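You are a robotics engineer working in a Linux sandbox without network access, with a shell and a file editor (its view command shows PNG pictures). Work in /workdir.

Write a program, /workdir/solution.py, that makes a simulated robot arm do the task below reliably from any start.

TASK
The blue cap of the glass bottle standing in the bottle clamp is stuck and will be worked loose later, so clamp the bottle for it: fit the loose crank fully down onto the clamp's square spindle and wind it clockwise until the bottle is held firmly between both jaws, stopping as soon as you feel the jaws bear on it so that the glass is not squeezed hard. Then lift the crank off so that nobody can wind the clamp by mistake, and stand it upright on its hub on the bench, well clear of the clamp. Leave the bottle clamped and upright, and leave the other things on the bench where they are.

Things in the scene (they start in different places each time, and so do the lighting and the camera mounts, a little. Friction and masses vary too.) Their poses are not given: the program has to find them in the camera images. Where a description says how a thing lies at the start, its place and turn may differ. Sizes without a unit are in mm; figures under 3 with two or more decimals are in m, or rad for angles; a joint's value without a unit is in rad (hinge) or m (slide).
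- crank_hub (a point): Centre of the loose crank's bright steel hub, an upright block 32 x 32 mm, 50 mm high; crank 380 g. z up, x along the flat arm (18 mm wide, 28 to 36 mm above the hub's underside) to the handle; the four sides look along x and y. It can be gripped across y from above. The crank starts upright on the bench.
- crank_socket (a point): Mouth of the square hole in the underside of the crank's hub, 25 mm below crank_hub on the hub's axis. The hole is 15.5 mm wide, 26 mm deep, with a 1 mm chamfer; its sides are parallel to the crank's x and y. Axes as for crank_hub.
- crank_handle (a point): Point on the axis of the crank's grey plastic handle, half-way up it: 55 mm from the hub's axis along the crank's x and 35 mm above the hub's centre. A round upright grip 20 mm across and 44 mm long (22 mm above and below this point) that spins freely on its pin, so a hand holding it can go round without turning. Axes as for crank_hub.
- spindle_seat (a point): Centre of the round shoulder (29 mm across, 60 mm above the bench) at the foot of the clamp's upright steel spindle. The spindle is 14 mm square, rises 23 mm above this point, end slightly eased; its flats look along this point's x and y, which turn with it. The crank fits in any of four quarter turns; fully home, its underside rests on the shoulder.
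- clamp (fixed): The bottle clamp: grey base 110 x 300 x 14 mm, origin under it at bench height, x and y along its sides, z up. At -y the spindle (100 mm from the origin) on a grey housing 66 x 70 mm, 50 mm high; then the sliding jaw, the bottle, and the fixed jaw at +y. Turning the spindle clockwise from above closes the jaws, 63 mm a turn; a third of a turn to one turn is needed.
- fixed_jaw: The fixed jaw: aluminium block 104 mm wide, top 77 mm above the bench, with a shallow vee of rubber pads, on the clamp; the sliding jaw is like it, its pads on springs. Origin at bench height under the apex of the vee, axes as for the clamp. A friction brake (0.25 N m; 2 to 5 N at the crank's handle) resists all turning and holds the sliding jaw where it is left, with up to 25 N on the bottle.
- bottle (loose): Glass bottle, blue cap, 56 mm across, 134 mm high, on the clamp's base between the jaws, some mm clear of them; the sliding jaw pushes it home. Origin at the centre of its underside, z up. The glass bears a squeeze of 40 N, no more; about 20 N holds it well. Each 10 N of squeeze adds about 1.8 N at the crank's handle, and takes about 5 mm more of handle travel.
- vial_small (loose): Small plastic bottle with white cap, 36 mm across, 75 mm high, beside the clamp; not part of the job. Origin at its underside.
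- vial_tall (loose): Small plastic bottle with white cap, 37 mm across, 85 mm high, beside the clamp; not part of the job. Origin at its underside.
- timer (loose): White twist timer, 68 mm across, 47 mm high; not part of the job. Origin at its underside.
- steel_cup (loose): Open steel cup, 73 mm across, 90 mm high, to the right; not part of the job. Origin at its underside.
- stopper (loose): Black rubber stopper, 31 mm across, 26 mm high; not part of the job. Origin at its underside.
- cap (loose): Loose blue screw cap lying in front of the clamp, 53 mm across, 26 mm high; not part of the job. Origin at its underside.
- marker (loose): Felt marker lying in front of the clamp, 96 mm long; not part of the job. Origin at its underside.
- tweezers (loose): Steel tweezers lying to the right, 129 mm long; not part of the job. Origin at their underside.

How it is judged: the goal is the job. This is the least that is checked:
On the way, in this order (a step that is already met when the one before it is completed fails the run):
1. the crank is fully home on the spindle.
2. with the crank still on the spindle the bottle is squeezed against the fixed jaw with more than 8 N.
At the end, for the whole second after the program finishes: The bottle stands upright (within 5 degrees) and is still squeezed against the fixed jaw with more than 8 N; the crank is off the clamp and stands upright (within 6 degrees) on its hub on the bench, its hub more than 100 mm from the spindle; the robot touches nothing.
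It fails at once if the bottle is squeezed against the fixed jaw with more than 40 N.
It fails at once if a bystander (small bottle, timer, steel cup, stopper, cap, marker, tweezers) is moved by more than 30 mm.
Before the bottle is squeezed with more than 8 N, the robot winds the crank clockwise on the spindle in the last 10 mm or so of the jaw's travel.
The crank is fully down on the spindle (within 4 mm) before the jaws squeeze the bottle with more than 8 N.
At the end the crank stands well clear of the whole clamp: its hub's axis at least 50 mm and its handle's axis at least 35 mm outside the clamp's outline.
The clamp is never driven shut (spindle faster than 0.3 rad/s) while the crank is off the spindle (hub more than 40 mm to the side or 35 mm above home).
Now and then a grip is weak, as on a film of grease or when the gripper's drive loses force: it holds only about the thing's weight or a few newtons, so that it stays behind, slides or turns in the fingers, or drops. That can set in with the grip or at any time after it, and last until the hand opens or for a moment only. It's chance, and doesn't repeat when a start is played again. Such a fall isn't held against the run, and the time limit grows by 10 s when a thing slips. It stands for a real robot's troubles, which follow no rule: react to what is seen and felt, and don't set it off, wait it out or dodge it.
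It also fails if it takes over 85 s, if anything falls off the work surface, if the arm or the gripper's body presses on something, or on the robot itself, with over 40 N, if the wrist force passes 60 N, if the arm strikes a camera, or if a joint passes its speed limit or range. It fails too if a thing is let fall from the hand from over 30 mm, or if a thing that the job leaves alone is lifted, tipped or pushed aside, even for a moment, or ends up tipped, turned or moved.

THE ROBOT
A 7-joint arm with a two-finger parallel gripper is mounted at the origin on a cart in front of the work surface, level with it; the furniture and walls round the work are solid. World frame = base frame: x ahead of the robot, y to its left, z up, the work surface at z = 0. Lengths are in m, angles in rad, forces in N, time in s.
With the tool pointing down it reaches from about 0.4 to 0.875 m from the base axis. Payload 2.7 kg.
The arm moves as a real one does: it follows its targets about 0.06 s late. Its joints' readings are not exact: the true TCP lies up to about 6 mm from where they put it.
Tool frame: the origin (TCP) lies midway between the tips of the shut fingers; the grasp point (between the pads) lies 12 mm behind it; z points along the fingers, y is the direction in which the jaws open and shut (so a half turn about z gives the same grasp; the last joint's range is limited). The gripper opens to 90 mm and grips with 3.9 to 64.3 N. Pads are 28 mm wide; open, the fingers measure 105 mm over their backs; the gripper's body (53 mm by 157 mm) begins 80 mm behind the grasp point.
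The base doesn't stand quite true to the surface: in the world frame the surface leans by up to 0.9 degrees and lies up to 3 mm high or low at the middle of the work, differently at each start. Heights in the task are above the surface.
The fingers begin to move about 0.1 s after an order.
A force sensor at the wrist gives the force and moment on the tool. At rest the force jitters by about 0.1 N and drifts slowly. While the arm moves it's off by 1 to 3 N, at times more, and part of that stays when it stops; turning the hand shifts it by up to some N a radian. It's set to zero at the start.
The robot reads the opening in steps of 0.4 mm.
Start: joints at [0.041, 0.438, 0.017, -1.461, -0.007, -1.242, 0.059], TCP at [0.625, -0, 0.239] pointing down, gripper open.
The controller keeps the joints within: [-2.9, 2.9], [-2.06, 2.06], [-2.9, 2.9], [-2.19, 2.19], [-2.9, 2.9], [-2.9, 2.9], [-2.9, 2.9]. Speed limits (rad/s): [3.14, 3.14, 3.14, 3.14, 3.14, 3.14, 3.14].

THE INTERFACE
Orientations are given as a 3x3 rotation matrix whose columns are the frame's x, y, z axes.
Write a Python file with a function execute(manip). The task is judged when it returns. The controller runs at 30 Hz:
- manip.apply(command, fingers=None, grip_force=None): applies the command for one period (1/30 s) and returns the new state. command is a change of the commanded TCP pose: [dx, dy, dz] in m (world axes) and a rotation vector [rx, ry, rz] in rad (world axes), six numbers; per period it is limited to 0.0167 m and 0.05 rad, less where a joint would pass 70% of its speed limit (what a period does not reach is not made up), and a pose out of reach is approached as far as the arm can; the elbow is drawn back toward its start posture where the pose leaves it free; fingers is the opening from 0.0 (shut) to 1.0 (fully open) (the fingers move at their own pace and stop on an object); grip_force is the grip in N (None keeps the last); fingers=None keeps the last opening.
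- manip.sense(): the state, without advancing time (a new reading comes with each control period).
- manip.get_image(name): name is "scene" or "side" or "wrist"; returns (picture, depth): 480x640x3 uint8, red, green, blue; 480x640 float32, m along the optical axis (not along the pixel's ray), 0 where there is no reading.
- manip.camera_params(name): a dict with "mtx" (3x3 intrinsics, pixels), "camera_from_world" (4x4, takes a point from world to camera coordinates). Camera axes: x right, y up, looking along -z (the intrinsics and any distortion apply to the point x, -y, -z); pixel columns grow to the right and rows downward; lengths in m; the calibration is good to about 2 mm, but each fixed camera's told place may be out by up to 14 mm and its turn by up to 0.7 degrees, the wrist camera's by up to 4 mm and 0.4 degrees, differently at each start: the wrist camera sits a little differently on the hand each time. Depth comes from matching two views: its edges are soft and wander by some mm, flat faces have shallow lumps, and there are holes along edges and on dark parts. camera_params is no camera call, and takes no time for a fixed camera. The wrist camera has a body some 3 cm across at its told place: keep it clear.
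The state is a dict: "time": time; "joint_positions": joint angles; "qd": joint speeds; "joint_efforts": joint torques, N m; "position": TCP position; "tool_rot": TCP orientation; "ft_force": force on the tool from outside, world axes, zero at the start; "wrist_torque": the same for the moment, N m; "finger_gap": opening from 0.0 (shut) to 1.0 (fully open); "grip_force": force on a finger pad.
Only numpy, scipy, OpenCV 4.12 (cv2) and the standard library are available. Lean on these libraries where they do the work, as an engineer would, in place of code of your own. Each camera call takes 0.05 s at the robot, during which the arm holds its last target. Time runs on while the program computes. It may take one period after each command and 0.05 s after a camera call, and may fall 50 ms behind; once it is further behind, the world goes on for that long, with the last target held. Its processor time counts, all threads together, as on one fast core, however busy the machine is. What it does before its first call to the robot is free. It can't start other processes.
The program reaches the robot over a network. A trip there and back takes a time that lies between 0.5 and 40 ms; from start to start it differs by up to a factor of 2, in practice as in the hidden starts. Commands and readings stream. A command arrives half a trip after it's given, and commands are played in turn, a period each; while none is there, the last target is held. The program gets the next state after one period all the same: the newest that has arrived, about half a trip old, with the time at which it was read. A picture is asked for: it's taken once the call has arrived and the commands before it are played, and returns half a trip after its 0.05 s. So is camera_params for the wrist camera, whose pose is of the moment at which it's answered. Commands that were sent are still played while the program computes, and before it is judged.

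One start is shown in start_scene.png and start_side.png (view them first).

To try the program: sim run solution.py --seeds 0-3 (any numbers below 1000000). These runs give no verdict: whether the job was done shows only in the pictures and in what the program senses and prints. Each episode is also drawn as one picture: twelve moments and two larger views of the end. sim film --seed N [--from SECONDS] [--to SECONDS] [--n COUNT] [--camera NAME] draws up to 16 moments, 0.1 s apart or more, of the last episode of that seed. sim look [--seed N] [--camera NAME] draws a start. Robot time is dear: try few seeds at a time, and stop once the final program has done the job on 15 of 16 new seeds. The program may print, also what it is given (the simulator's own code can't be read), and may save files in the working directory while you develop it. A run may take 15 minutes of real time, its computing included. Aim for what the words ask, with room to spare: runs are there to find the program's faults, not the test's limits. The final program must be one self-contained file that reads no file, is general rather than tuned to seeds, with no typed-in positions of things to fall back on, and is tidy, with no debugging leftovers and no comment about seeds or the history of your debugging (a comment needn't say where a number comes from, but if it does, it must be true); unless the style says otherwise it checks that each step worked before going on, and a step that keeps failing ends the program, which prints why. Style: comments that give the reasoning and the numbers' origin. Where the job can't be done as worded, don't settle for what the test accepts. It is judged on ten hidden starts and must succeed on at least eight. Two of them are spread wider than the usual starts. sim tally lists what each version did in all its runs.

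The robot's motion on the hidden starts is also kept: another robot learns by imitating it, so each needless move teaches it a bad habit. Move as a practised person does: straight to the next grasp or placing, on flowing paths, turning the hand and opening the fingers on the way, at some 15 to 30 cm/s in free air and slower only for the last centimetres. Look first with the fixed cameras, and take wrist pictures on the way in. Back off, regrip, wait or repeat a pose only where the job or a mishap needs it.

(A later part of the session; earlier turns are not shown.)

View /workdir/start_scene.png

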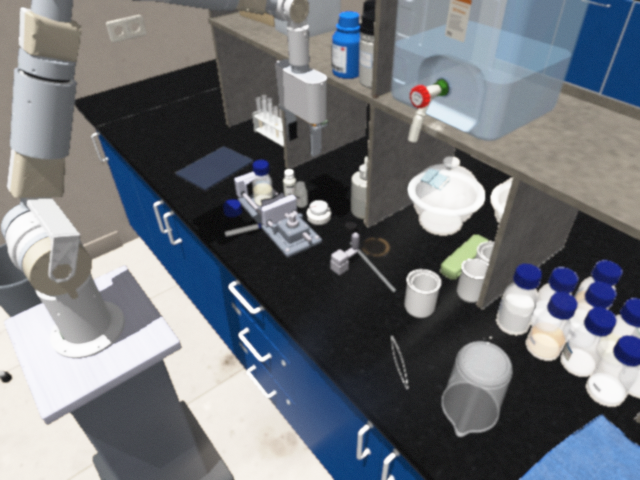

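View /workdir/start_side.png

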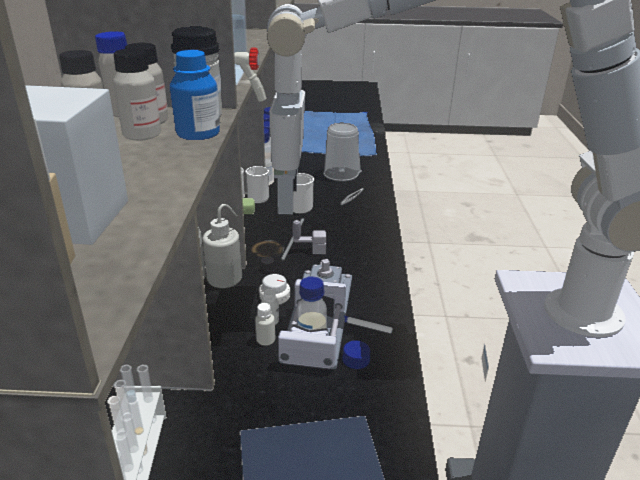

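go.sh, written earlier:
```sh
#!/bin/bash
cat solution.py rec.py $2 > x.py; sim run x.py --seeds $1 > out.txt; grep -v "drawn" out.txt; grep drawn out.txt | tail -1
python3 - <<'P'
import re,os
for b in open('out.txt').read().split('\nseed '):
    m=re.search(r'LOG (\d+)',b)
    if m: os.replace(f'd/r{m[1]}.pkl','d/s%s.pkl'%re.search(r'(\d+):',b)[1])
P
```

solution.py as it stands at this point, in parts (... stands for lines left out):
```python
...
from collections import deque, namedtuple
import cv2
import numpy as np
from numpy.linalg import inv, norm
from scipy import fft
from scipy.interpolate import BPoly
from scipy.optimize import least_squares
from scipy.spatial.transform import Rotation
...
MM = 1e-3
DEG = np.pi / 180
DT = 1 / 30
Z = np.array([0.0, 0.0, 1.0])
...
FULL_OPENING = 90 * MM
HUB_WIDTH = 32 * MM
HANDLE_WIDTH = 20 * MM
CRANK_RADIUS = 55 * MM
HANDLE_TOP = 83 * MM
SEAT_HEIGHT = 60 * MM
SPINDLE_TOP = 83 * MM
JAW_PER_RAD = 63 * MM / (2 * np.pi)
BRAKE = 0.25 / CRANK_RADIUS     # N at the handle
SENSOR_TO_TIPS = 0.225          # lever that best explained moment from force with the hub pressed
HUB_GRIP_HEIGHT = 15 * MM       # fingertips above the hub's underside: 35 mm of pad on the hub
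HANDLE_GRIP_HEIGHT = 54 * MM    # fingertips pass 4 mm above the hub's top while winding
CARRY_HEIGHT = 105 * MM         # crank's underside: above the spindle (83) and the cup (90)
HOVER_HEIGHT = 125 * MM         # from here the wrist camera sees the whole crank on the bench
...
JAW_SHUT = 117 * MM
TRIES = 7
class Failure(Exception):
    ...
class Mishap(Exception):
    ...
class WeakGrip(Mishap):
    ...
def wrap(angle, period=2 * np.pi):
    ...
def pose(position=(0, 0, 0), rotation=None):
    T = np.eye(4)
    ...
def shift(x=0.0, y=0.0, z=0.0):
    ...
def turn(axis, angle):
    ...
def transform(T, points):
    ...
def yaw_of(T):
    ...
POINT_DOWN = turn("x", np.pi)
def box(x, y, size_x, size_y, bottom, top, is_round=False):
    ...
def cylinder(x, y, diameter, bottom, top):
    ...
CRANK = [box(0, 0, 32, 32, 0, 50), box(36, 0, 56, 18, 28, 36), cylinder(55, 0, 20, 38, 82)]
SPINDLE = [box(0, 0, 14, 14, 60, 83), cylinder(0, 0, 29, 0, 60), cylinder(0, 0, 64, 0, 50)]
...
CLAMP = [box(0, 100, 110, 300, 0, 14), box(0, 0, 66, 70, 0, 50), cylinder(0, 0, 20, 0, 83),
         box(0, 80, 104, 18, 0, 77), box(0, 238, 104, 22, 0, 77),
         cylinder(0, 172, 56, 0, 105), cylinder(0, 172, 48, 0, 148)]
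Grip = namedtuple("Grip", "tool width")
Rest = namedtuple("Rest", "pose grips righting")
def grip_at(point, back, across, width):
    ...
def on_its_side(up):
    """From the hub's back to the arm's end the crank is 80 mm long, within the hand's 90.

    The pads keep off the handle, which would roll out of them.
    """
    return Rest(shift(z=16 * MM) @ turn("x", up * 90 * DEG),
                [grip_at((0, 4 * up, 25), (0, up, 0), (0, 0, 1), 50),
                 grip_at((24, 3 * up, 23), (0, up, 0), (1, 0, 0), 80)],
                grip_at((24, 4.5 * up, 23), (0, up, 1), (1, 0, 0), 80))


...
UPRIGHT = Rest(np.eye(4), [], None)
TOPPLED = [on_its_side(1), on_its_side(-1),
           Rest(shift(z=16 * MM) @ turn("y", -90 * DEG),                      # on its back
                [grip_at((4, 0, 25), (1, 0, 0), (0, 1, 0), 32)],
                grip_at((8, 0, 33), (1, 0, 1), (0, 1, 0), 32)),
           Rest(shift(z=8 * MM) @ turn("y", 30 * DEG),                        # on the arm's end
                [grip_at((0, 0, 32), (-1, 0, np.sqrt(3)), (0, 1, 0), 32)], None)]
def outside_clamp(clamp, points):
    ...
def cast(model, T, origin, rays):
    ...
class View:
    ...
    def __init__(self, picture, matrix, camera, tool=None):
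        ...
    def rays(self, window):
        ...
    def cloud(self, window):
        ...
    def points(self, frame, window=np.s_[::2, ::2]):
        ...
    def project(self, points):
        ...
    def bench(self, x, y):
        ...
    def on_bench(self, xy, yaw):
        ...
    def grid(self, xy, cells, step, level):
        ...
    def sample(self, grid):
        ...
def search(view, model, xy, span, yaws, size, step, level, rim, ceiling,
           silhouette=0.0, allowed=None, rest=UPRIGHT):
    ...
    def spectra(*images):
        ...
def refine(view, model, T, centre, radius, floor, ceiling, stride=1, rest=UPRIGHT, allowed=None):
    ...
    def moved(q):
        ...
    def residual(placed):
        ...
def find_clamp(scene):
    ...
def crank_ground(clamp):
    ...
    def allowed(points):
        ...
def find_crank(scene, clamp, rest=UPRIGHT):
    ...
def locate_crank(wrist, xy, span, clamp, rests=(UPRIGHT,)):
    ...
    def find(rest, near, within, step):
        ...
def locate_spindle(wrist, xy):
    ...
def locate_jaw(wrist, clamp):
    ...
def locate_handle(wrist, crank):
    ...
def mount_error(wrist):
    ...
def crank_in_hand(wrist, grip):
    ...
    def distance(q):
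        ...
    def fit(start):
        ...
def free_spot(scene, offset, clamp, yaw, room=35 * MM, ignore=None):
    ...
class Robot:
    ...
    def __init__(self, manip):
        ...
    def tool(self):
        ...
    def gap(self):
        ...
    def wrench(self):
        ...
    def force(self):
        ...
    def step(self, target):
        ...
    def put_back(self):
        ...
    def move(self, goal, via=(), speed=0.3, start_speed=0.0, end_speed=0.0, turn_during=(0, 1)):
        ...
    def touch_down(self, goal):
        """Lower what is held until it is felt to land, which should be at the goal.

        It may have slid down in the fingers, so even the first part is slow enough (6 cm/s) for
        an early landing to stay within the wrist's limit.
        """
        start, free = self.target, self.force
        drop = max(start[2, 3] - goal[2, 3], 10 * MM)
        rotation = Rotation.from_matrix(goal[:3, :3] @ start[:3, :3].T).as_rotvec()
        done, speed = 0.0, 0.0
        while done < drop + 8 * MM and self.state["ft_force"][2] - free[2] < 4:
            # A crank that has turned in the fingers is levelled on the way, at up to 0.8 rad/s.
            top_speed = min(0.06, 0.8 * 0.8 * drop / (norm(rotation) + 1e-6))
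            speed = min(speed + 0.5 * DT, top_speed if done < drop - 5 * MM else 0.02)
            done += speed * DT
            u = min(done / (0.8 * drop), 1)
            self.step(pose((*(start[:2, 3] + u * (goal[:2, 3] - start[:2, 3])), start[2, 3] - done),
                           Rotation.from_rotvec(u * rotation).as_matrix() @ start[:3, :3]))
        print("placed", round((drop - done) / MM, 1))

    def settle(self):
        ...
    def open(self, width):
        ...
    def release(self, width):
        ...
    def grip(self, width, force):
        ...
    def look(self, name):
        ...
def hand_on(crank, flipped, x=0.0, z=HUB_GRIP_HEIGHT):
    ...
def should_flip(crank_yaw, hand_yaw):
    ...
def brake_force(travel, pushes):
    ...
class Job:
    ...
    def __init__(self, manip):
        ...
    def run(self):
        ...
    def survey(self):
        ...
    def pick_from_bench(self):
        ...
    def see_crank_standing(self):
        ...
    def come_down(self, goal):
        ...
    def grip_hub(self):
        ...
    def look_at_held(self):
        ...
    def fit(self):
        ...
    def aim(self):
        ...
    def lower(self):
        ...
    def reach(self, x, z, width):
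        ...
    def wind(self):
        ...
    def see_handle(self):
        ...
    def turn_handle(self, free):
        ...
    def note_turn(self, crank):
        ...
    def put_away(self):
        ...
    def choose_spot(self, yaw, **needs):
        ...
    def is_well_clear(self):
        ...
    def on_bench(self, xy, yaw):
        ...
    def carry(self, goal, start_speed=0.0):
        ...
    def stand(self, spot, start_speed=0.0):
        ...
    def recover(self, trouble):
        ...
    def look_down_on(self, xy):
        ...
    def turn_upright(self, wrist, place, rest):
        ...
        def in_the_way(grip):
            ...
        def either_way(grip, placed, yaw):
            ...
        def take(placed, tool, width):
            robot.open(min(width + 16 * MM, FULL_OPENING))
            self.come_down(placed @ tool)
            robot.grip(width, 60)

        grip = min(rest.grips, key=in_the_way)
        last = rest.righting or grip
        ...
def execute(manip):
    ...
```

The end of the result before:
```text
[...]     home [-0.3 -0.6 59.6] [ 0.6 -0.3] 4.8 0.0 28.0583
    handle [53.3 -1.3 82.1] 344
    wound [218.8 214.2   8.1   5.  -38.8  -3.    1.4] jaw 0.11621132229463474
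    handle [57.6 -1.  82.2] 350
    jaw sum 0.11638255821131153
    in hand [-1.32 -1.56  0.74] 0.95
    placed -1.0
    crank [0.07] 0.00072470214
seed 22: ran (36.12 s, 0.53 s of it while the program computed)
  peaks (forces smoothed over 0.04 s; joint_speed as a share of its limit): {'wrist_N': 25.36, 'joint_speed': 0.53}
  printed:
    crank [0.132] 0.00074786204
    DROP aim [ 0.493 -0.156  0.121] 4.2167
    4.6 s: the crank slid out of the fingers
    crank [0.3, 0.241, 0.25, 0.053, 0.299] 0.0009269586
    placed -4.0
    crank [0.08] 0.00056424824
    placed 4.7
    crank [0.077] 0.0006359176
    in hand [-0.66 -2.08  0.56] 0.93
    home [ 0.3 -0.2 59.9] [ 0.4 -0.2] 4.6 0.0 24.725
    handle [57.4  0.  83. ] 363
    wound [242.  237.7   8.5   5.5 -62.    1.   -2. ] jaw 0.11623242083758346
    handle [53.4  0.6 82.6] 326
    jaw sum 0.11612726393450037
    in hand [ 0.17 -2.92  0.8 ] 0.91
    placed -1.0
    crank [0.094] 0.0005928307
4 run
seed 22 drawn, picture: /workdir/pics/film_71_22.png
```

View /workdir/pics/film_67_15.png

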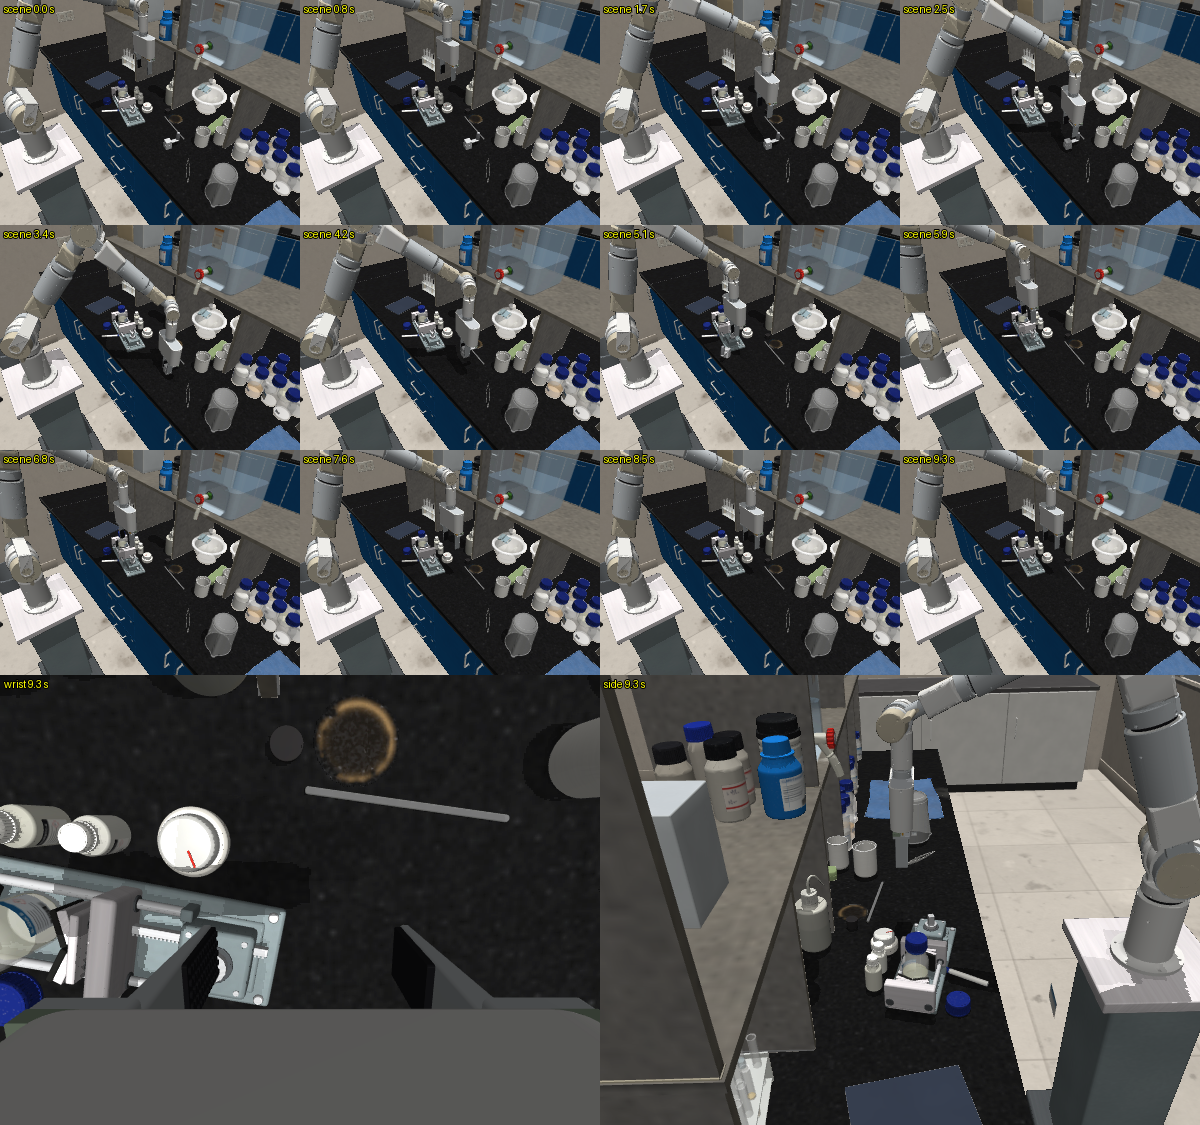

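```bash
cd /workdir; python3 - <<'E'
import pickle,numpy as np
L=pickle.load(open('d/s20.pkl','rb'))['log']
for l in L:
    if 14.0<l[2]['time']<14.95: print(l[0],round(l[2]['time'],2),round(l[2]['finger_gap']*90,1),round(l[2]['grip_force']),l[2]['ft_force'].round(1),l[2]['position'].round(4),((l[2]['position']-l[1][:3,3])*1000).round(1))
print([(l[0],round(l[2]['time'],1),l[2]['ft_force'].round()) for l in L if np.linalg.norm(l[2]['ft_force'])>22])
E
cat > hook_weak.py <<'E'

import os as _os
_H={'on':False,'done':False,'n':0}
_PLAN=[('aim',4,True),('turn_handle',25,True),('turn_handle',25,False),('turn_handle',112,True),('put_away',6,True),('lower',25,True),('aim',25,True),('stand',10,True)]
def _pick():
    for i in range(100):
        try: _os.mkdir('/workdir/d/lock%d'%i);return i
        except FileExistsError: pass
def _hook(rec,fn,k,job):
    if 'plan' not in _H:
        _H['plan']=_PLAN[_pick()%len(_PLAN)];print('PLAN',_H['plan'])
    f,n,visible=_H['plan']
    if not visible and 'ap' not in _H:
        ap=rec.m.apply;_H['ap']=1
        class M:
            def __getattr__(s,a,m=rec.m): return getattr(m,a)
            def apply(s,c,**kk):
                st=dict(ap(c,**kk))
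                if _H['on'] and st['grip_force']>1: st['grip_force']=35
                return st
        rec.m=M()
    if fn==f and job.robot.held_width: _H['n']+=1
    if _H['n']==n and not _H['done']: _H['on']=_H['done']=True;print('WEAK',job.robot.state['time'])
    if _H['on'] and k.get('fingers',0)>0: _H['on']=False
    return dict(k,grip_force=3.9) if _H['on'] else k
E
rmdir d/lock* 2>/dev/null; ./go.sh 7,8,10,13,23-26 hook_weak.py | grep -v "^    \(spindle\|jaw \[\|LOG\|crank \[\)"
```

```text
come_down 14.03 90.2 0 [ 0.5  0.1 -0.7] [ 0.4989 -0.2304  0.0337] [4.8 8.2 7.3]
come_down 14.06 90.2 0 [ 0.6 -0.5 -0.9] [ 0.4987 -0.2346  0.0296] [4.7 7.7 6.9]
come_down 14.09 90.2 0 [-0.1  0.6 -0.1] [ 0.4985 -0.2385  0.0258] [4.5 7.1 6.4]
come_down 14.12 90.2 0 [-0.1 -0.3 -0.6] [ 0.4981 -0.2421  0.0224] [4.2 6.4 5.9]
come_down 14.16 90.2 0 [-0.2 -0.3 -0.4] [ 0.4979 -0.2452  0.0193] [4.  5.7 5.2]
come_down 14.19 90.2 0 [ 0.3 -1.  -0.3] [ 0.4976 -0.2478  0.0167] [3.7 4.9 4.3]
come_down 14.22 90.2 0 [-0.1 -0.6 -0.5] [ 0.4972 -0.25    0.0146] [3.3 3.8 3.4]
take 14.26 90.2 0 [ 0.1 -0.4 -0.8] [ 0.4967 -0.2517  0.0133] [2.9 2.6 2.5]
take 14.29 90.2 0 [-0.1 -0.2 -0.7] [ 0.4964 -0.2526  0.0127] [2.5 1.6 1.8]
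take 14.32 90.2 0 [ 0.4 -0.1 -0.4] [ 0.4963 -0.253   0.0125] [2.4 1.2 1.6]
take 14.36 89.0 0 [ 0.6  0.2 -0.1] [ 0.4963 -0.2532  0.0124] [2.4 1.1 1.6]
take 14.39 86.7 0 [0.6 0.1 0.1] [ 0.4964 -0.2533  0.0125] [2.5 1.  1.7]
take 14.43 83.6 0 [-0.2  0.2 -0.3] [ 0.4962 -0.2535  0.0126] [2.3 0.7 1.8]
take 14.46 80.9 60 [0.1 3.4 9.5] [ 0.4961 -0.2537  0.0129] [2.2 0.5 2.1]
take 14.49 80.9 60 [1.4 2.6 7. ] [ 0.496  -0.2542  0.0133] [2.1 0.  2.4]
take 14.53 80.5 60 [0.2 2.8 5.9] [ 0.4959 -0.2546  0.0136] [ 2.  -0.4  2.7]
carry 14.56 80.5 60 [0.  2.5 6.2] [ 0.4958 -0.2549  0.0138] [ 1.9 -0.7  3. ]
carry 14.59 80.5 60 [0.3 2.5 6.1] [ 0.4958 -0.2551  0.014 ] [ 1.9 -0.8  3. ]
carry 14.62 80.5 60 [0.2 2.7 6.5] [ 0.4957 -0.2552  0.014 ] [ 1.8 -1.   2.7]
carry 14.66 80.5 60 [0.2 2.7 6.7] [ 0.4957 -0.2553  0.0142] [ 1.8 -1.1  2.2]
carry 14.69 80.5 60 [0.4 2.9 6.7] [ 0.4957 -0.2554  0.0142] [ 1.8 -1.2  1.5]
carry 14.72 80.5 60 [0.8 2.8 7. ] [ 0.4957 -0.2555  0.0143] [ 1.8 -1.3  0.5]
carry 14.76 80.5 60 [1.6 2.1 7.1] [ 0.4957 -0.2556  0.0144] [ 1.8 -1.4 -0.7]
carry 14.79 80.5 60 [ 1.7 -0.7  3.7] [ 0.4956 -0.2556  0.0146] [ 1.7 -1.3 -1.9]
carry 14.82 80.1 59 [ 0.6 -0.7  0. ] [ 0.4954 -0.2555  0.0153] [ 1.5 -1.3 -2.9]
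carry 14.86 79.7 59 [ 0.6 -0.2 -2.6] [ 0.4951 -0.2555  0.0164] [ 1.2 -1.2 -3.7]
carry 14.89 78.5 60 [ 3.3  3.8 13.4] [ 0.495  -0.2557  0.0184] [ 1.1 -1.5 -3.7]
carry 14.93 73.9 48 [ 7.   2.8 23.4] [ 0.4941 -0.2569  0.022 ] [ 0.2 -2.7 -2.3]
[('carry', 14.9, array([ 7.,  3., 23.])), ('turn_upright', 26.4, array([-5., -6., 29.])), ('turn_upright', 26.4, array([-7., -4., 33.])), ('turn_upright', 26.4, array([-8., -3., 34.])), ('turn_upright', 26.5, array([-8., -2., 31.]))]
seed 7: ran (24.55 s, 0.42 s of it while the program computed)
  peaks (forces smoothed over 0.04 s; joint_speed as a share of its limit): {'wrist_N': 14.82, 'joint_speed': 0.55}
  printed:
    PLAN ('turn_handle', 25, False)
    in hand [1.43 0.56 0.09] 0.94
    home [-0.2  0.2 60.5] [0.4 0. ] 5.2 0.0 8.4583
    handle [53.   1.1 82.7] 362
    WEAK 10.5833
    11.4 s: the crank slid out of the fingers
    handle [ 47.3 -16.6 101.7] 42
    handle [53.3 75.6 83.7] 166
    handle [53.3 -0.5 82.9] 367
    wound [162.6 163.6   8.4   5.2  17.4  -0.7  -1.4] jaw 0.11717086186331634
    handle [57.1 -0.6 84.3] 377
    jaw sum 0.11728286765907357
    in hand [0.59 0.18 0.62] 0.93
    placed -1.3
seed 8: ran (22.27 s, 0.4 s of it while the program computed)
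  peaks (forces smoothed over 0.04 s; joint_speed as a share of its limit): {'wrist_N': 18.27, 'joint_speed': 0.33}
  printed:
    PLAN ('turn_handle', 112, True)
    in hand [ 0.63  0.79 -0.78] 0.92
    home [ 0.2 -0.1 60.6] [ 0.3 -0.2] 4.6 0.13 8.7667
    handle [52.8  0.4 82.7] 354
    WEAK 13.7583
    14.0 s: the grip went weak
    handle [57.2 -1.3 83.7] 299
    handle [56.7  1.5 84.1] 275
    wound [ 0.   0.8  7.6  4.5 -0.  -0.  -0. ] jaw 0.11718691925681601
    handle [57.2 -0.7 83.8] 397
    jaw sum 0.1173027345174671
    in hand [ 0.16 -1.13 -0.05] 0.91
    placed -0.8
seed 10: ran (20.09 s, 0.39 s of it while the program computed)
  peaks (forces smoothed over 0.04 s; joint_speed as a share of its limit): {'wrist_N': 11.08, 'joint_speed': 0.26}
  printed:
    PLAN ('aim', 4, True)
    WEAK 3.275
    3.7 s: the grip went weak
    in hand [-1.2  -1.85  0.05] 0.92
    home [ 0.2  1.1 60.3] [ 0.3 -0.3] 5.0 0.17 8.275
    handle [53.6  0.3 82.5] 351
    wound [252.5 254.6   8.6   5.6 -72.5  -1.    0.3] jaw 0.1173752029301726
    handle [57.  -0.  83.2] 346
    jaw sum 0.11738200435984784
    in hand [ 1.65 -0.77  0.04] 0.94
    placed -1.5
seed 13: ran (20.92 s, 0.33 s of it while the program computed)
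  peaks (forces smoothed over 0.04 s; joint_speed as a share of its limit): {'wrist_N': 17.3, 'joint_speed': 0.34}
  printed:
    PLAN ('turn_handle', 25, True)
    in hand [0.64 1.21 0.11] 0.9
    home [-0.1 -0.1 59.8] [-0.3  0.1] 6.3 0.0 7.3333
    handle [57.2  0.2 83.3] 322
    WEAK 9.4167
    9.7 s: the grip went weak
    handle [55.7 -1.9 83.2] 369
    handle [55.6  1.1 83.5] 372
    wound [240.3 243.2   7.6   4.5  51.7   1.2   0.5] jaw 0.1175109876247191
    handle [56.4  0.7 83. ] 336
    jaw sum 0.1173941379275252
    in hand [ 1.11 -0.46 -0.68] 0.93
    placed -1.1
seed 23: ran (22.1 s, 0.38 s of it while the program computed)
  peaks (forces smoothed over 0.04 s; joint_speed as a share of its limit): {'wrist_N': 22.73, 'joint_speed': 0.22}
  printed:
    PLAN ('put_away', 6, True)
    in hand [ 0.65  0.81 -0.19] 0.92
    home [-0.1  0.1 59.5] [-0.3  0.3] 8.0 0.0 8.5
    handle [57.   0.1 82.9] 375
    wound [302.2 303.    9.1   5.9  57.8  -1.   -0.7] jaw 0.1171367305784106
    handle [56.2  0.5 82.4] 352
    jaw sum 0.11704878757453284
    WEAK 16.15
    16.6 s: the grip went weak
    in hand [-1.23 -0.75  0.1 ] 0.92
    placed -1.9
seed 24: ran (19.02 s, 0.33 s of it while the program computed)
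  peaks (forces smoothed over 0.04 s; joint_speed as a share of its limit): {'wrist_N': 22.97, 'joint_speed': 0.32}
  printed:
    PLAN ('lower', 25, True)
    in hand [-0.7   0.01  0.09] 0.93
    WEAK 5.8
    home [ 1.2 -0.1 60.7] [ 0.4 -0.4] 6.1 0.23 7.4667
    handle [58.5  0.1 83.8] 381
    wound [227.7 229.1   7.8   4.8 -47.7   1.   -1.8] jaw 0.11723429814562737
    handle [53.2  1.  83.2] 347
    jaw sum 0.117051174171896
    in hand [-0.98  0.97 -0.46] 0.95
    placed -1.7
seed 25: ran (20.45 s, 0.23 s of it while the program computed)
  peaks (forces smoothed over 0.04 s; joint_speed as a share of its limit): {'wrist_N': 18.53, 'joint_speed': 0.18}
  printed:
    PLAN ('aim', 25, True)
    WEAK 4.2333
    in hand [-0.85  0.78  0.24] 0.9
    home [ 0.2  0.1 60. ] [ 0.2 -0.2] 5.0 0.0 8.1917
    handle [53.6 -0.5 82.5] 341
    wound [308.7 309.4   8.2   5.2  51.3   2.3   0.6] jaw 0.11711668490045707
    handle [53.1  0.4 83.2] 344
    jaw sum 0.11705078667634189
    in hand [2.76 0.51 0.03] 0.94
    placed -1.1
seed 26: ran (19.57 s, 0.26 s of it while the program computed)
  peaks (forces smoothed over 0.04 s; joint_speed as a share of its limit): {'wrist_N': 10.2, 'joint_speed': 0.55}
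  printed:
    PLAN ('stand', 10, True)
    in hand [-1.35  1.51  0.06] 0.89
    home [ 0.  -0.2 60. ] [-0.3  0.1] 5.7 0.0 7.375
    handle [57.7 -0.5 83.3] 377
    wound [189.5 193.1   7.7   4.7  -9.5   0.9  -2.9] jaw 0.11762649666060297
    handle [54.   0.2 81.7] 334
    jaw sum 0.11759172662229883
    in hand [ 0.62 -0.54  0.32] 0.93
    WEAK 16.825
    placed 0.3
8 run
seed 26 drawn, picture: /workdir/pics/film_79_26.png
```

```bash
cd /workdir; python3 - <<'E'
s=open('solution.py').read()
def rep(a,b):
    global s
    assert s.count(a)==1,(s.count(a),a)
    s=s.replace(a,b)
rep('''            self.come_down(placed @ tool)
            robot.grip(width, 60)
''','''            self.come_down(placed @ tool)
            robot.settle()
            # Squeezed hard from end to end, the crank would tip out of the pads like a strut.
            robot.grip(width, 20)
''')
rep("grip_at((24, 4.5 * up, 23), (0, up, 1)","grip_at((24, 4 * up, 23), (0, up, 1)")
rep("top_speed if done < drop - 5 * MM else 0.02)","top_speed if done < drop - 7 * MM else 0.025)")
rep('''        print("placed",''','''        # The target has run ahead of the arm; taking that back stops it pressing.
        self.step(shift(z=self.state["position"][2] - self.target[2, 3]) @ self.target)
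        print("placed",''')
open('solution.py','w').write(s)
E
cat > hook_misc.py <<'E'

import os as _os
_H={'n':0}
_PLAN=['offx','offy','yaw','slide_aim','slide_lower','cramped','nojaw','big']
def _pick():
    for i in range(100):
        try: _os.mkdir('/workdir/d/lock%d'%i);return i
        except FileExistsError: pass
_aim=Job.aim;_survey=Job.survey
def survey(self):
    _H['p']=_PLAN[_pick()%len(_PLAN)];print('PLAN',_H['p']);_survey(self)
    if _H['p']=='cramped': self.cramped=True
def aim(self):
    _aim(self);p=_H['p']
    if 'a' in _H: return
    _H['a']=1
    if p=='offx': self.spindle=shift(.0025)@self.spindle
    if p=='offy': self.spindle=shift(-.0015,.0025)@self.spindle
    if p=='big': self.spindle=shift(-.004,-.005)@self.spindle
    if p=='yaw': self.spindle=self.spindle@turn('z',13*DEG)
    if p=='nojaw': self.jaw=None
Job.aim=aim;Job.survey=survey
def _hook(rec,fn,k,job):
    if _H['p']=='slide_'+fn:
        _H['n']+=1
        if 20<_H['n']<23: return dict(k,fingers=.365)
    return k
E
rmdir d/lock* 2>/dev/null; ./go.sh 27-34 hook_misc.py | grep -v "^    \(spindle\|jaw \[\|LOG\)"
```

```text
seed 27: ran (19.9 s, 0.15 s of it while the program computed)
  peaks (forces smoothed over 0.04 s; joint_speed as a share of its limit): {'wrist_N': 23.94, 'joint_speed': 0.2}
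  printed:
    PLAN offy
    crank [0.12] 0.0006699684
    in hand [ 1.92  0.74 -0.39] 0.92
    home [ 2.  -1.8 59.8] [ 0.9 -2.2] 7.8 1.27 9.1917
    handle [59.2 -1.4 83. ] 359
    wound [175.7 173.    7.3   4.2   4.3   1.4  -1.8] jaw 0.1165319164898464
    handle [52.   0.1 82.1] 328
    jaw sum 0.11651846367995412
    in hand [-0.67 -2.11  0.38] 0.93
    placed -2.4
    crank [0.1] 0.00056286296
seed 28: ran (17.1 s, 0.17 s of it while the program computed)
  peaks (forces smoothed over 0.04 s; joint_speed as a share of its limit): {'wrist_N': 18.81, 'joint_speed': 0.48}
  printed:
    PLAN slide_aim
    crank [0.084] 0.00040969902
    in hand [  1.47 -19.06   4.09] 0.93
    home [ 0.1  0.1 60.1] [ 1.3 -0. ] 6.1 0.0 6.1417
    handle [52.8  0.1 82.7] 363
    wound [190.2 187.9   8.    4.9 -10.2  -0.6  -3. ] jaw 0.11659200380597269
    handle [56.1 -1.2 83.7] 366
    jaw sum 0.11680511710386647
    in hand [-1.46 -2.17  0.22] 0.91
    placed -2.6
    crank [0.059] 0.00057082763
seed 29: ran (24.96 s, 0.33 s of it while the program computed)
  peaks (forces smoothed over 0.04 s; joint_speed as a share of its limit): {'wrist_N': 23.34, 'joint_speed': 0.3}
  printed:
    PLAN offx
    crank [0.092] 0.00078746764
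    in hand [ 1.65 -0.01  2.66] 0.94
    home [ 5.6  0.8 83.2] [ 5.  -0.2] 8.4 2.5 9.3083
    in hand [ 0.11 -0.   -0.19] 0.94
    9.4 s: the socket did not go home
    in hand [-0.02 -0.05 -0.1 ] 0.93
    home [ 0.1 -0.5 59.8] [-0.7 -0.6] 7.3 0.0 12.7
    handle [57.6  0.3 83.2] 359
    wound [289.3 291.3   8.7   5.7  70.7  -2.9  -2.6] jaw 0.11734708724338186
    handle [55.4  0.5 82.8] 343
    jaw sum 0.11725194173472897
    in hand [-0.8  -0.31  0.15] 0.93
    placed -2.0
    crank [0.065] 0.0005529049
seed 30: ran (23.83 s, 0.3 s of it while the program computed)
  peaks (forces smoothed over 0.04 s; joint_speed as a share of its limit): {'wrist_N': 18.02, 'joint_speed': 0.31}
  printed:
    PLAN yaw
    crank [0.13] 0.00043211266
    in hand [-0.98  2.15  0.68] 0.93
    home [-0.1  0.5 75.5] [ 0.9 -0.1] 8.4 2.5 9.425
    in hand [-0.11  0.08 -1.1 ] 0.93
    9.5 s: the socket did not go home
    in hand [-0.02  0.04  0.55] 0.91
    home [ 0.3  0.2 59.8] [0.4 0.1] 6.6 0.0 12.55
    handle [54.  -0.5 82.6] 338
    wound [195.7 196.6   7.4   4.4 -15.7  -1.1   0.2] jaw 0.11717198903556376
    handle [57.  -0.4 82.6] 350
    jaw sum 0.11724749831842995
    in hand [-1.71 -2.21  0.12] 0.91
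    placed -2.5
    crank [0.07] 0.0005879877
seed 31: ran (21.74 s, 0.32 s of it while the program computed)
  peaks (forces smoothed over 0.04 s; joint_speed as a share of its limit): {'wrist_N': 18.59, 'joint_speed': 0.52}
  printed:
    PLAN slide_lower
    crank [0.104] 0.0005301568
    in hand [ 0.2   1.05 -0.1 ] 0.93
    home [ 0.7  0.1 86.7] [-0.2  2.2] -0.3 2.5 7.45
    in hand [ 0.33 -9.68  1.69] 0.92
    7.5 s: the socket did not go home
    in hand [ 0.09 -0.1  -0.01] 0.91
    home [ 0.1  0.2 60.2] [ 0.2 -0.3] 6.1 0.0 10.6167
    handle [53.5  0.3 82.8] 337
    wound [194.9 194.    8.    4.9 -14.9  -1.8  -0.3] jaw 0.11685483459404654
    handle [57.2 -0.3 83.4] 333
    jaw sum 0.11691025233594259
    in hand [-1.3  -1.52  0.32] 0.93
    placed -1.3
    crank [0.088] 0.0005590865
seed 32: ran (21.07 s, 0.35 s of it while the program computed)
  peaks (forces smoothed over 0.04 s; joint_speed as a share of its limit): {'wrist_N': 20.09, 'joint_speed': 0.45}
  printed:
    PLAN cramped
    crank [0.076] 0.000611963
    in hand [ 1.49  0.02 -0.34] 0.91
    home [-0.2 -0.5 60. ] [0.4 0.9] 7.2 0.0 8.9167
    handle [57.4  0.3 82.5] 340
    wound [209.7 209.    8.5   5.4   0.   -1.1   1.2] jaw 0.1168701003951181
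    handle [54.1 -1.4 82.2] 325
    jaw sum 0.11711471365574837
    in hand [-0.26 -1.28  0.63] 0.91
    placed -1.4
    crank [0.099] 0.0005842117
seed 33: ran (28.15 s, 0.21 s of it while the program computed)
  peaks (forces smoothed over 0.04 s; joint_speed as a share of its limit): {'wrist_N': 20.28, 'joint_speed': 0.3}
  printed:
    PLAN nojaw
    crank [0.166] 0.0004220094
    in hand [-1.95  1.12  0.87] 0.93
    home [ 0.3 -0.1 60. ] [ 0.4 -0.2] 7.4 0.0 9.1583
    handle [54.3 -1.1 82.6] 349
    wound [  0.  208.6   7.5   4.4   0.   -4.    0.4] jaw None
    handle [56.8  2.8 83.3] 337
    jaw sum None
    22.8 s: the grip went weak
    in hand [-1.25 -0.47  0.26] 0.93
    placed -2.1
    crank [0.088] 0.0005226344
seed 34: ran (23.71 s, 0.38 s of it while the program computed)
  peaks (forces smoothed over 0.04 s; joint_speed as a share of its limit): {'wrist_N': 30.6, 'joint_speed': 0.36}
  printed:
    PLAN big
    crank [0.085] 0.00047950126
    in hand [-1.3   1.42 -0.5 ] 0.91
    home [-3.3 -6.5 81. ] [-2.3 -5. ] 14.3 2.5 9.025
    in hand [ 0.02  0.02 -0.07] 0.9
    9.1 s: the socket did not go home
    in hand [ 0.12 -0.06 -0.06] 0.93
    home [-0.2  0.5 60. ] [0.4 0. ] 5.5 0.0 12.35
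    handle [52.6  1.1 82.3] 337
    wound [ 2.418e+02  2.345e+02  8.400e+00  5.300e+00 -6.180e+01 -2.300e+00
     -1.000e-01] jaw 0.11571362028570517
    handle [56.9 -0.5 82.6] 327
    jaw sum 0.11579586945996473
    in hand [ 0.32 -1.18  0.27] 0.91
    placed -2.3
    crank [0.088] 0.00076623005
8 run
seed 34 drawn, picture: /workdir/pics/film_87_34.png
```

```bash
cd /workdir; cat > t9.py <<'E'
import pickle,numpy as np,sys
np.set_printoptions(suppress=True,linewidth=150)
for s in sys.argv[1:]:
    L=pickle.load(open(f'd/s{s}.pkl','rb'))['log'];L=[l for l in L if l[0]=='lower']
    F=np.array([l[2]['ft_force'] for l in L]);M=np.array([l[2]['wrist_torque'] for l in L]);P=np.array([l[2]['position'] for l in L]);T=np.array([l[1][:3,3] for l in L])
    i=np.argmax(F[:,2]>0);F=F-F[i-12:i-2].mean(0);M=M-M[i-12:i-2].mean(0);print(s)
    for k in range(i,min(i+76,len(F)-3),4):
        f=F[k:k+3].mean(0);m=M[k:k+3].mean(0);print('  F',f.round(1),'c',((np.array([-m[1],m[0]])-.24*f[:2])/max(f[2],1)*1000).round(0),'p',((P[k]-P[i])*1000).round(1),'t',((T[k]-P[i])*1000).round(1))
E
python3 t9.py 29 34 27
```

```text
29
  F [-1.5  0.1 10.6] c [ 9. -5.] p [0. 0. 0.] t [-1.   0.2 -1.6]
  F [-0.5  0.6  9.3] c [3. 1.] p [ 0.  -0.1 -0.1] t [-1.  -0.1 -2.1]
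  F [ 1.3  0.2 13.5] c [4. 1.] p [-0.1 -0.  -0.1] t [-0.5  0.1 -1.8]
  F [-0.1 -0.4 13.6] c [5. 3.] p [-0.1 -0.  -0.2] t [ 0.3  0.4 -1.4]
  F [-2.3 -0.6 12.7] c [7. 2.] p [ 0.   0.  -0.2] t [ 1.1  0.8 -0.6]
  F [-1.2 -1.2  8.7] c [8. 3.] p [ 0.4  0.2 -0.1] t [1.6 1.1 0.1]
  F [-1.  -0.7  6.3] c [9. 5.] p [ 0.6  0.4 -0. ] t [2.3 1.3 0.3]
  F [-1.1 -0.1  4.4] c [31. 25.] p [1.5 0.9 0.1] t [2.9 1.5 0.1]
  F [-1.4  0.   8.7] c [ 8. -2.] p [2.4 0.4 0. ] t [ 3.4  2.  -0.5]
  F [-1.4  0.4  9. ] c [ 6. -2.] p [3.  0.8 0. ] t [ 3.7  1.9 -0.8]
  F [-0.7 -1.2  8.3] c [1. 3.] p [3.2 0.8 0.1] t [ 3.8  1.7 -0.6]
  F [ 0.5 -0.9  7.1] c [8. 6.] p [4.1 2.4 0.1] t [ 3.7  1.9 -0.7]
  F [ 1.  -1.   7.6] c [-0.  9.] p [3.7 2.4 0. ] t [ 3.7  2.  -0.8]
  F [ 0.6 -0.8  8.2] c [11. -5.] p [ 3.3  2.5 -0. ] t [ 3.6  2.4 -0.9]
  F [ 0.3 -0.2  8.8] c [ 1. -1.] p [ 2.9  2.7 -0. ] t [ 3.6  2.4 -1. ]
  F [-1.1  0.8 10.5] c [3. 0.] p [ 3.   2.5 -0. ] t [ 3.7  1.9 -0.9]
  F [-0.7  1.6 12.2] c [3. 3.] p [ 3.1  2.2 -0. ] t [ 3.8  1.8 -0.7]
  F [-4.   0.4 26.7] c [ 6. -2.] p [ 3.6  1.4 -0.2] t [ 3.7  1.9 -0.3]
  F [-0.4  0.4 10.1] c [  2. -10.] p [ 4.8  1.9 -0. ] t [3.7 2.1 1.7]
34
  F [-2.5  1.1 12.4] c [2. 5.] p [0. 0. 0.] t [-0.8  0.1 -1.8]
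  F [-3.3  0.8 15.1] c [7. 6.] p [ 0.1 -0.1 -0.1] t [-0.9  0.4 -2.5]
  F [-3.8  0.1 16.4] c [8. 8.] p [ 0.2 -0.  -0.1] t [-0.5  0.8 -1.6]
  F [-3.8 -0.3 17.3] c [6. 7.] p [ 0.4 -0.  -0.1] t [-0.1  1.3 -0.6]
  F [-3.8 -0.9 18.2] c [7. 8.] p [ 0.5  0.  -0.1] t [0.3 1.7 0.6]
  F [-1.3 -1.6 17.3] c [6. 7.] p [ 0.5  0.  -0.1] t [0.6 2.2 1.9]
  F [ 0.  -2.2 12.1] c [7. 9.] p [ 0.4  0.1 -0. ] t [1.1 2.5 3.2]
  F [-0.4 -1.6 11.9] c [9. 6.] p [ 0.6  0.5 -0. ] t [1.7 2.7 4. ]
  F [-0.7 -1.2  7.5] c [11. 12.] p [1.2 1.2 0.1] t [2.4 2.9 4.5]
  F [-0.1 -1.   3.8] c [15. 22.] p [2.1 1.9 0. ] t [3.  3.2 4.6]
  F [ 0.  -0.6  0.5] c [12. 88.] p [1.6 2.9 0.1] t [3.5 3.6 4.1]
  F [ 0.2  0.4 -0.2] c [-61. -82.] p [1.3 4.6 0.3] t [3.4 3.7 2.7]
  F [ 0.2 -0.3  0.5] c [-36.  66.] p [1.5 4.6 1.8] t [3.5 3.8 1.1]
  F [-0.1 -0.4 -0.1] c [21. 75.] p [1.2 4.5 1.3] t [ 3.5  3.9 -0.4]
  F [-1.5  0.9  6.4] c [18. -7.] p [ 0.7  4.6 -0.1] t [ 3.5  3.9 -2. ]
  F [-0.7  0.4  5.3] c [9. 7.] p [ 2.9  4.1 -0.5] t [ 3.8  3.8 -3. ]
  F [-1.   2.2  1.1] c [46. 16.] p [ 4.   4.  -1.6] t [ 4.3  3.5 -3.3]
  F [-11.1   4.4  21.2] c [ 2. -3.] p [ 4.7  4.  -2.2] t [ 4.2  3.5 -4.7]
  F [-13.1   5.1  25.2] c [-0.  2.] p [ 5.4  4.3 -2.6] t [ 4.3  3.3 -4.3]
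27
  F [-1.9 -0.1 11.8] c [12.  0.] p [0. 0. 0.] t [-0.3  0.6 -1.6]
  F [-1.2  0.1 16. ] c [11. -1.] p [ 0.2  0.  -0.6] t [ 0.4  0.9 -2.6]
  F [-0.8  0.3 12.3] c [13. -1.] p [ 0.   0.  -0.5] t [ 1.   0.6 -1.5]
  F [-0.3  0.3  7. ] c [7. 2.] p [ 0.2 -0.  -0.4] t [ 1.7  0.3 -0.7]
  F [ 0.4 -0.1  0.1] c [-39.   9.] p [ 0.8 -0.  -1.1] t [ 2.3  0.3 -0.5]
  F [-1.   0.1  5.1] c [14. -0.] p [ 1.   0.1 -1.9] t [ 2.2  0.3 -1.9]
  F [-0.8 -0.2  5.3] c [3. 2.] p [ 1.9 -0.  -2.1] t [ 2.5  0.2 -2.8]
  F [-0.8  0.3  6.2] c [  8. -21.] p [ 2.4 -0.2 -2.3] t [ 2.5 -0.2 -3.4]
  F [-0.1  0.3 -0. ] c [-18.  -7.] p [ 2.3 -1.4 -2.5] t [ 2.4 -1.1 -3.8]
  F [-2.2 -0.   0.7] c [-71. -11.] p [ 2.7 -1.4 -2.7] t [ 2.3 -1.4 -5.1]
  F [-3.5 -2.3  1.6] c [-23.  33.] p [ 2.7 -1.5 -4.3] t [ 2.2 -1.3 -6.6]
  F [-3.3 -0.6  0.5] c [33. 72.] p [ 2.7 -1.2 -8.4] t [  1.9  -1.2 -11. ]
  F [-1.9 -0.   0.6] c [-19.  17.] p [  2.9  -1.1 -13.4] t [  1.5  -1.3 -15.9]
  F [-0.2  0.1 -0.4] c [-44. -25.] p [  2.9  -1.3 -18.3] t [  1.2  -1.2 -20.8]
  F [ 0.1 -0.1  0.1] c [-19.  25.] p [  2.8  -1.2 -21. ] t [  1.1  -1.2 -22.3]
  F [-0.4  0.2  3.3] c [15.  9.] p [  2.4  -1.2 -22.4] t [  1.1  -1.2 -23.9]
```

```bash
cd /workdir; cat > t10.py <<'E'
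import pickle,numpy as np,sys,glob
np.set_printoptions(suppress=True,linewidth=170)
from solution import *
for s in sys.argv[1:]:
    o=pickle.load(open(f'd/s{s}.pkl','rb'));L=o['log'];Q=np.array([l[2]['joint_positions'] for l in L]);P=np.array([l[2]['position'] for l in L]);i=Q[:,3].argmin()
    W=[k for k,l in enumerate(L) if l[0]=='turn_handle']
    if not W: continue
    c=o['job']['clamp'];k=W[-1]
    def tang(l):
        r=l[2]['position']-c[:3,3];r[2]=0;return l[2]['ft_force']@np.cross(Z,r/norm(r))
    base=np.median([tang(l) for l in L[k-55:k-35]]);peak=max(np.convolve([tang(l) for l in L[k-3:k+8]],[.5,.5],'valid'))
    gh=[l for l in L[k:] if l[0] in('grip_hub','put_away')];tz=max((-(l[2]['wrist_torque'][2]-gh[0][2]['wrist_torque'][2]) for l in gh),key=abs) if gh else 0
    hub,h=outside_clamp(c,transform(o['job']['crank'],[(0,0,0),(.055,0,0)]))
    print(s,'q4 %.2f at r %.3f z %.3f'%(Q[i,3],norm(P[i,:2]),P[i,2]),'q7 %.1f'%abs(Q[:,6]).max(),'squeeze %.0f'%((peak-base)/.18),'Mz on regrip %.2f'%tz,'clear %.0f %.0f'%(hub*1e3,h*1e3),'cramped',o['job']['cramped'],c[:2,3].round(3))
E
python3 t10.py 3 4 5 7 9 10 11 12 13 14 19 20 21 22 23 24 25 26 27 28 29 30 31 32 33 34
```

```text
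4 q4 -2.00 at r 0.458 z 0.118 q7 0.7 squeeze 18 Mz on regrip -0.07 clear 91 80 cramped False [ 0.512 -0.01 ]
5 q4 -1.95 at r 0.508 z 0.012 q7 1.9 squeeze 19 Mz on regrip 0.02 clear 91 145 cramped False [ 0.576 -0.007]
7 q4 -2.00 at r 0.496 z 0.011 q7 2.2 squeeze 19 Mz on regrip -0.07 clear 90 144 cramped False [ 0.517 -0.029]
9 q4 -1.85 at r 0.523 z 0.111 q7 1.8 squeeze 15 Mz on regrip -0.09 clear 91 98 cramped False [ 0.575 -0.013]
10 q4 -1.91 at r 0.495 z 0.114 q7 1.1 squeeze 17 Mz on regrip -0.05 clear 92 146 cramped False [ 0.533 -0.127]
11 q4 -2.07 at r 0.467 z 0.010 q7 1.7 squeeze 19 Mz on regrip -0.11 clear 130 75 cramped False [ 0.551 -0.007]
12 q4 -2.01 at r 0.458 z 0.112 q7 1.5 squeeze 15 Mz on regrip -0.10 clear 91 144 cramped False [0.51  0.026]
13 q4 -1.91 at r 0.508 z 0.115 q7 1.9 squeeze 18 Mz on regrip -0.04 clear 128 74 cramped False [0.56  0.013]
14 q4 -1.86 at r 0.519 z 0.112 q7 1.4 squeeze 15 Mz on regrip -0.10 clear 90 145 cramped False [ 0.562 -0.002]
19 q4 -2.07 at r 0.462 z 0.015 q7 2.3 squeeze 17 Mz on regrip -0.08 clear 90 101 cramped False [0.587 0.051]
20 q4 -2.02 at r 0.557 z 0.028 q7 2.4 squeeze 18 Mz on regrip -0.09 clear 91 144 cramped False [ 0.528 -0.113]
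21 q4 -2.06 at r 0.529 z 0.117 q7 2.4 squeeze 18 Mz on regrip -0.13 clear 90 78 cramped False [0.567 0.028]
22 q4 -2.07 at r 0.454 z 0.015 q7 2.3 squeeze 15 Mz on regrip -0.09 clear 92 97 cramped False [ 0.565 -0.015]
23 q4 -2.08 at r 0.457 z 0.019 q7 2.1 squeeze 20 Mz on regrip -0.10 clear 91 76 cramped False [ 0.549 -0.04 ]
24 q4 -2.10 at r 0.450 z 0.015 q7 1.6 squeeze 16 Mz on regrip -0.08 clear 90 84 cramped False [0.575 0.04 ]
25 q4 -1.88 at r 0.511 z 0.114 q7 1.8 squeeze 19 Mz on regrip -0.11 clear 92 146 cramped False [0.563 0.037]
26 q4 -1.95 at r 0.483 z 0.109 q7 1.7 squeeze 17 Mz on regrip -0.09 clear 89 98 cramped False [0.535 0.054]
27 q4 -2.02 at r 0.457 z 0.115 q7 0.4 squeeze 17 Mz on regrip -0.10 clear 91 107 cramped False [0.514 0.017]
28 q4 -1.93 at r 0.495 z 0.116 q7 1.0 squeeze 16 Mz on regrip -0.08 clear 90 77 cramped False [0.55  0.015]
29 q4 -2.05 at r 0.454 z 0.112 q7 2.0 squeeze 18 Mz on regrip -0.07 clear 129 75 cramped False [ 0.506 -0.015]
30 q4 -1.90 at r 0.508 z 0.110 q7 0.8 squeeze 16 Mz on regrip -0.09 clear 90 80 cramped False [ 0.563 -0.028]
31 q4 -1.91 at r 0.505 z 0.115 q7 1.5 squeeze 16 Mz on regrip -0.08 clear 91 83 cramped False [ 0.56  -0.022]
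32 q4 -1.97 at r 0.496 z 0.125 q7 2.2 squeeze 18 Mz on regrip -0.07 clear 90 143 cramped True [ 0.512 -0.028]
33 q4 -1.95 at r 0.485 z 0.113 q7 0.6 squeeze 16 Mz on regrip 0.04 clear 91 80 cramped False [0.539 0.015]
34 q4 -1.89 at r 0.508 z 0.112 q7 1.3 squeeze 18 Mz on regrip -0.07 clear 91 145 cramped False [ 0.557 -0.048]
```

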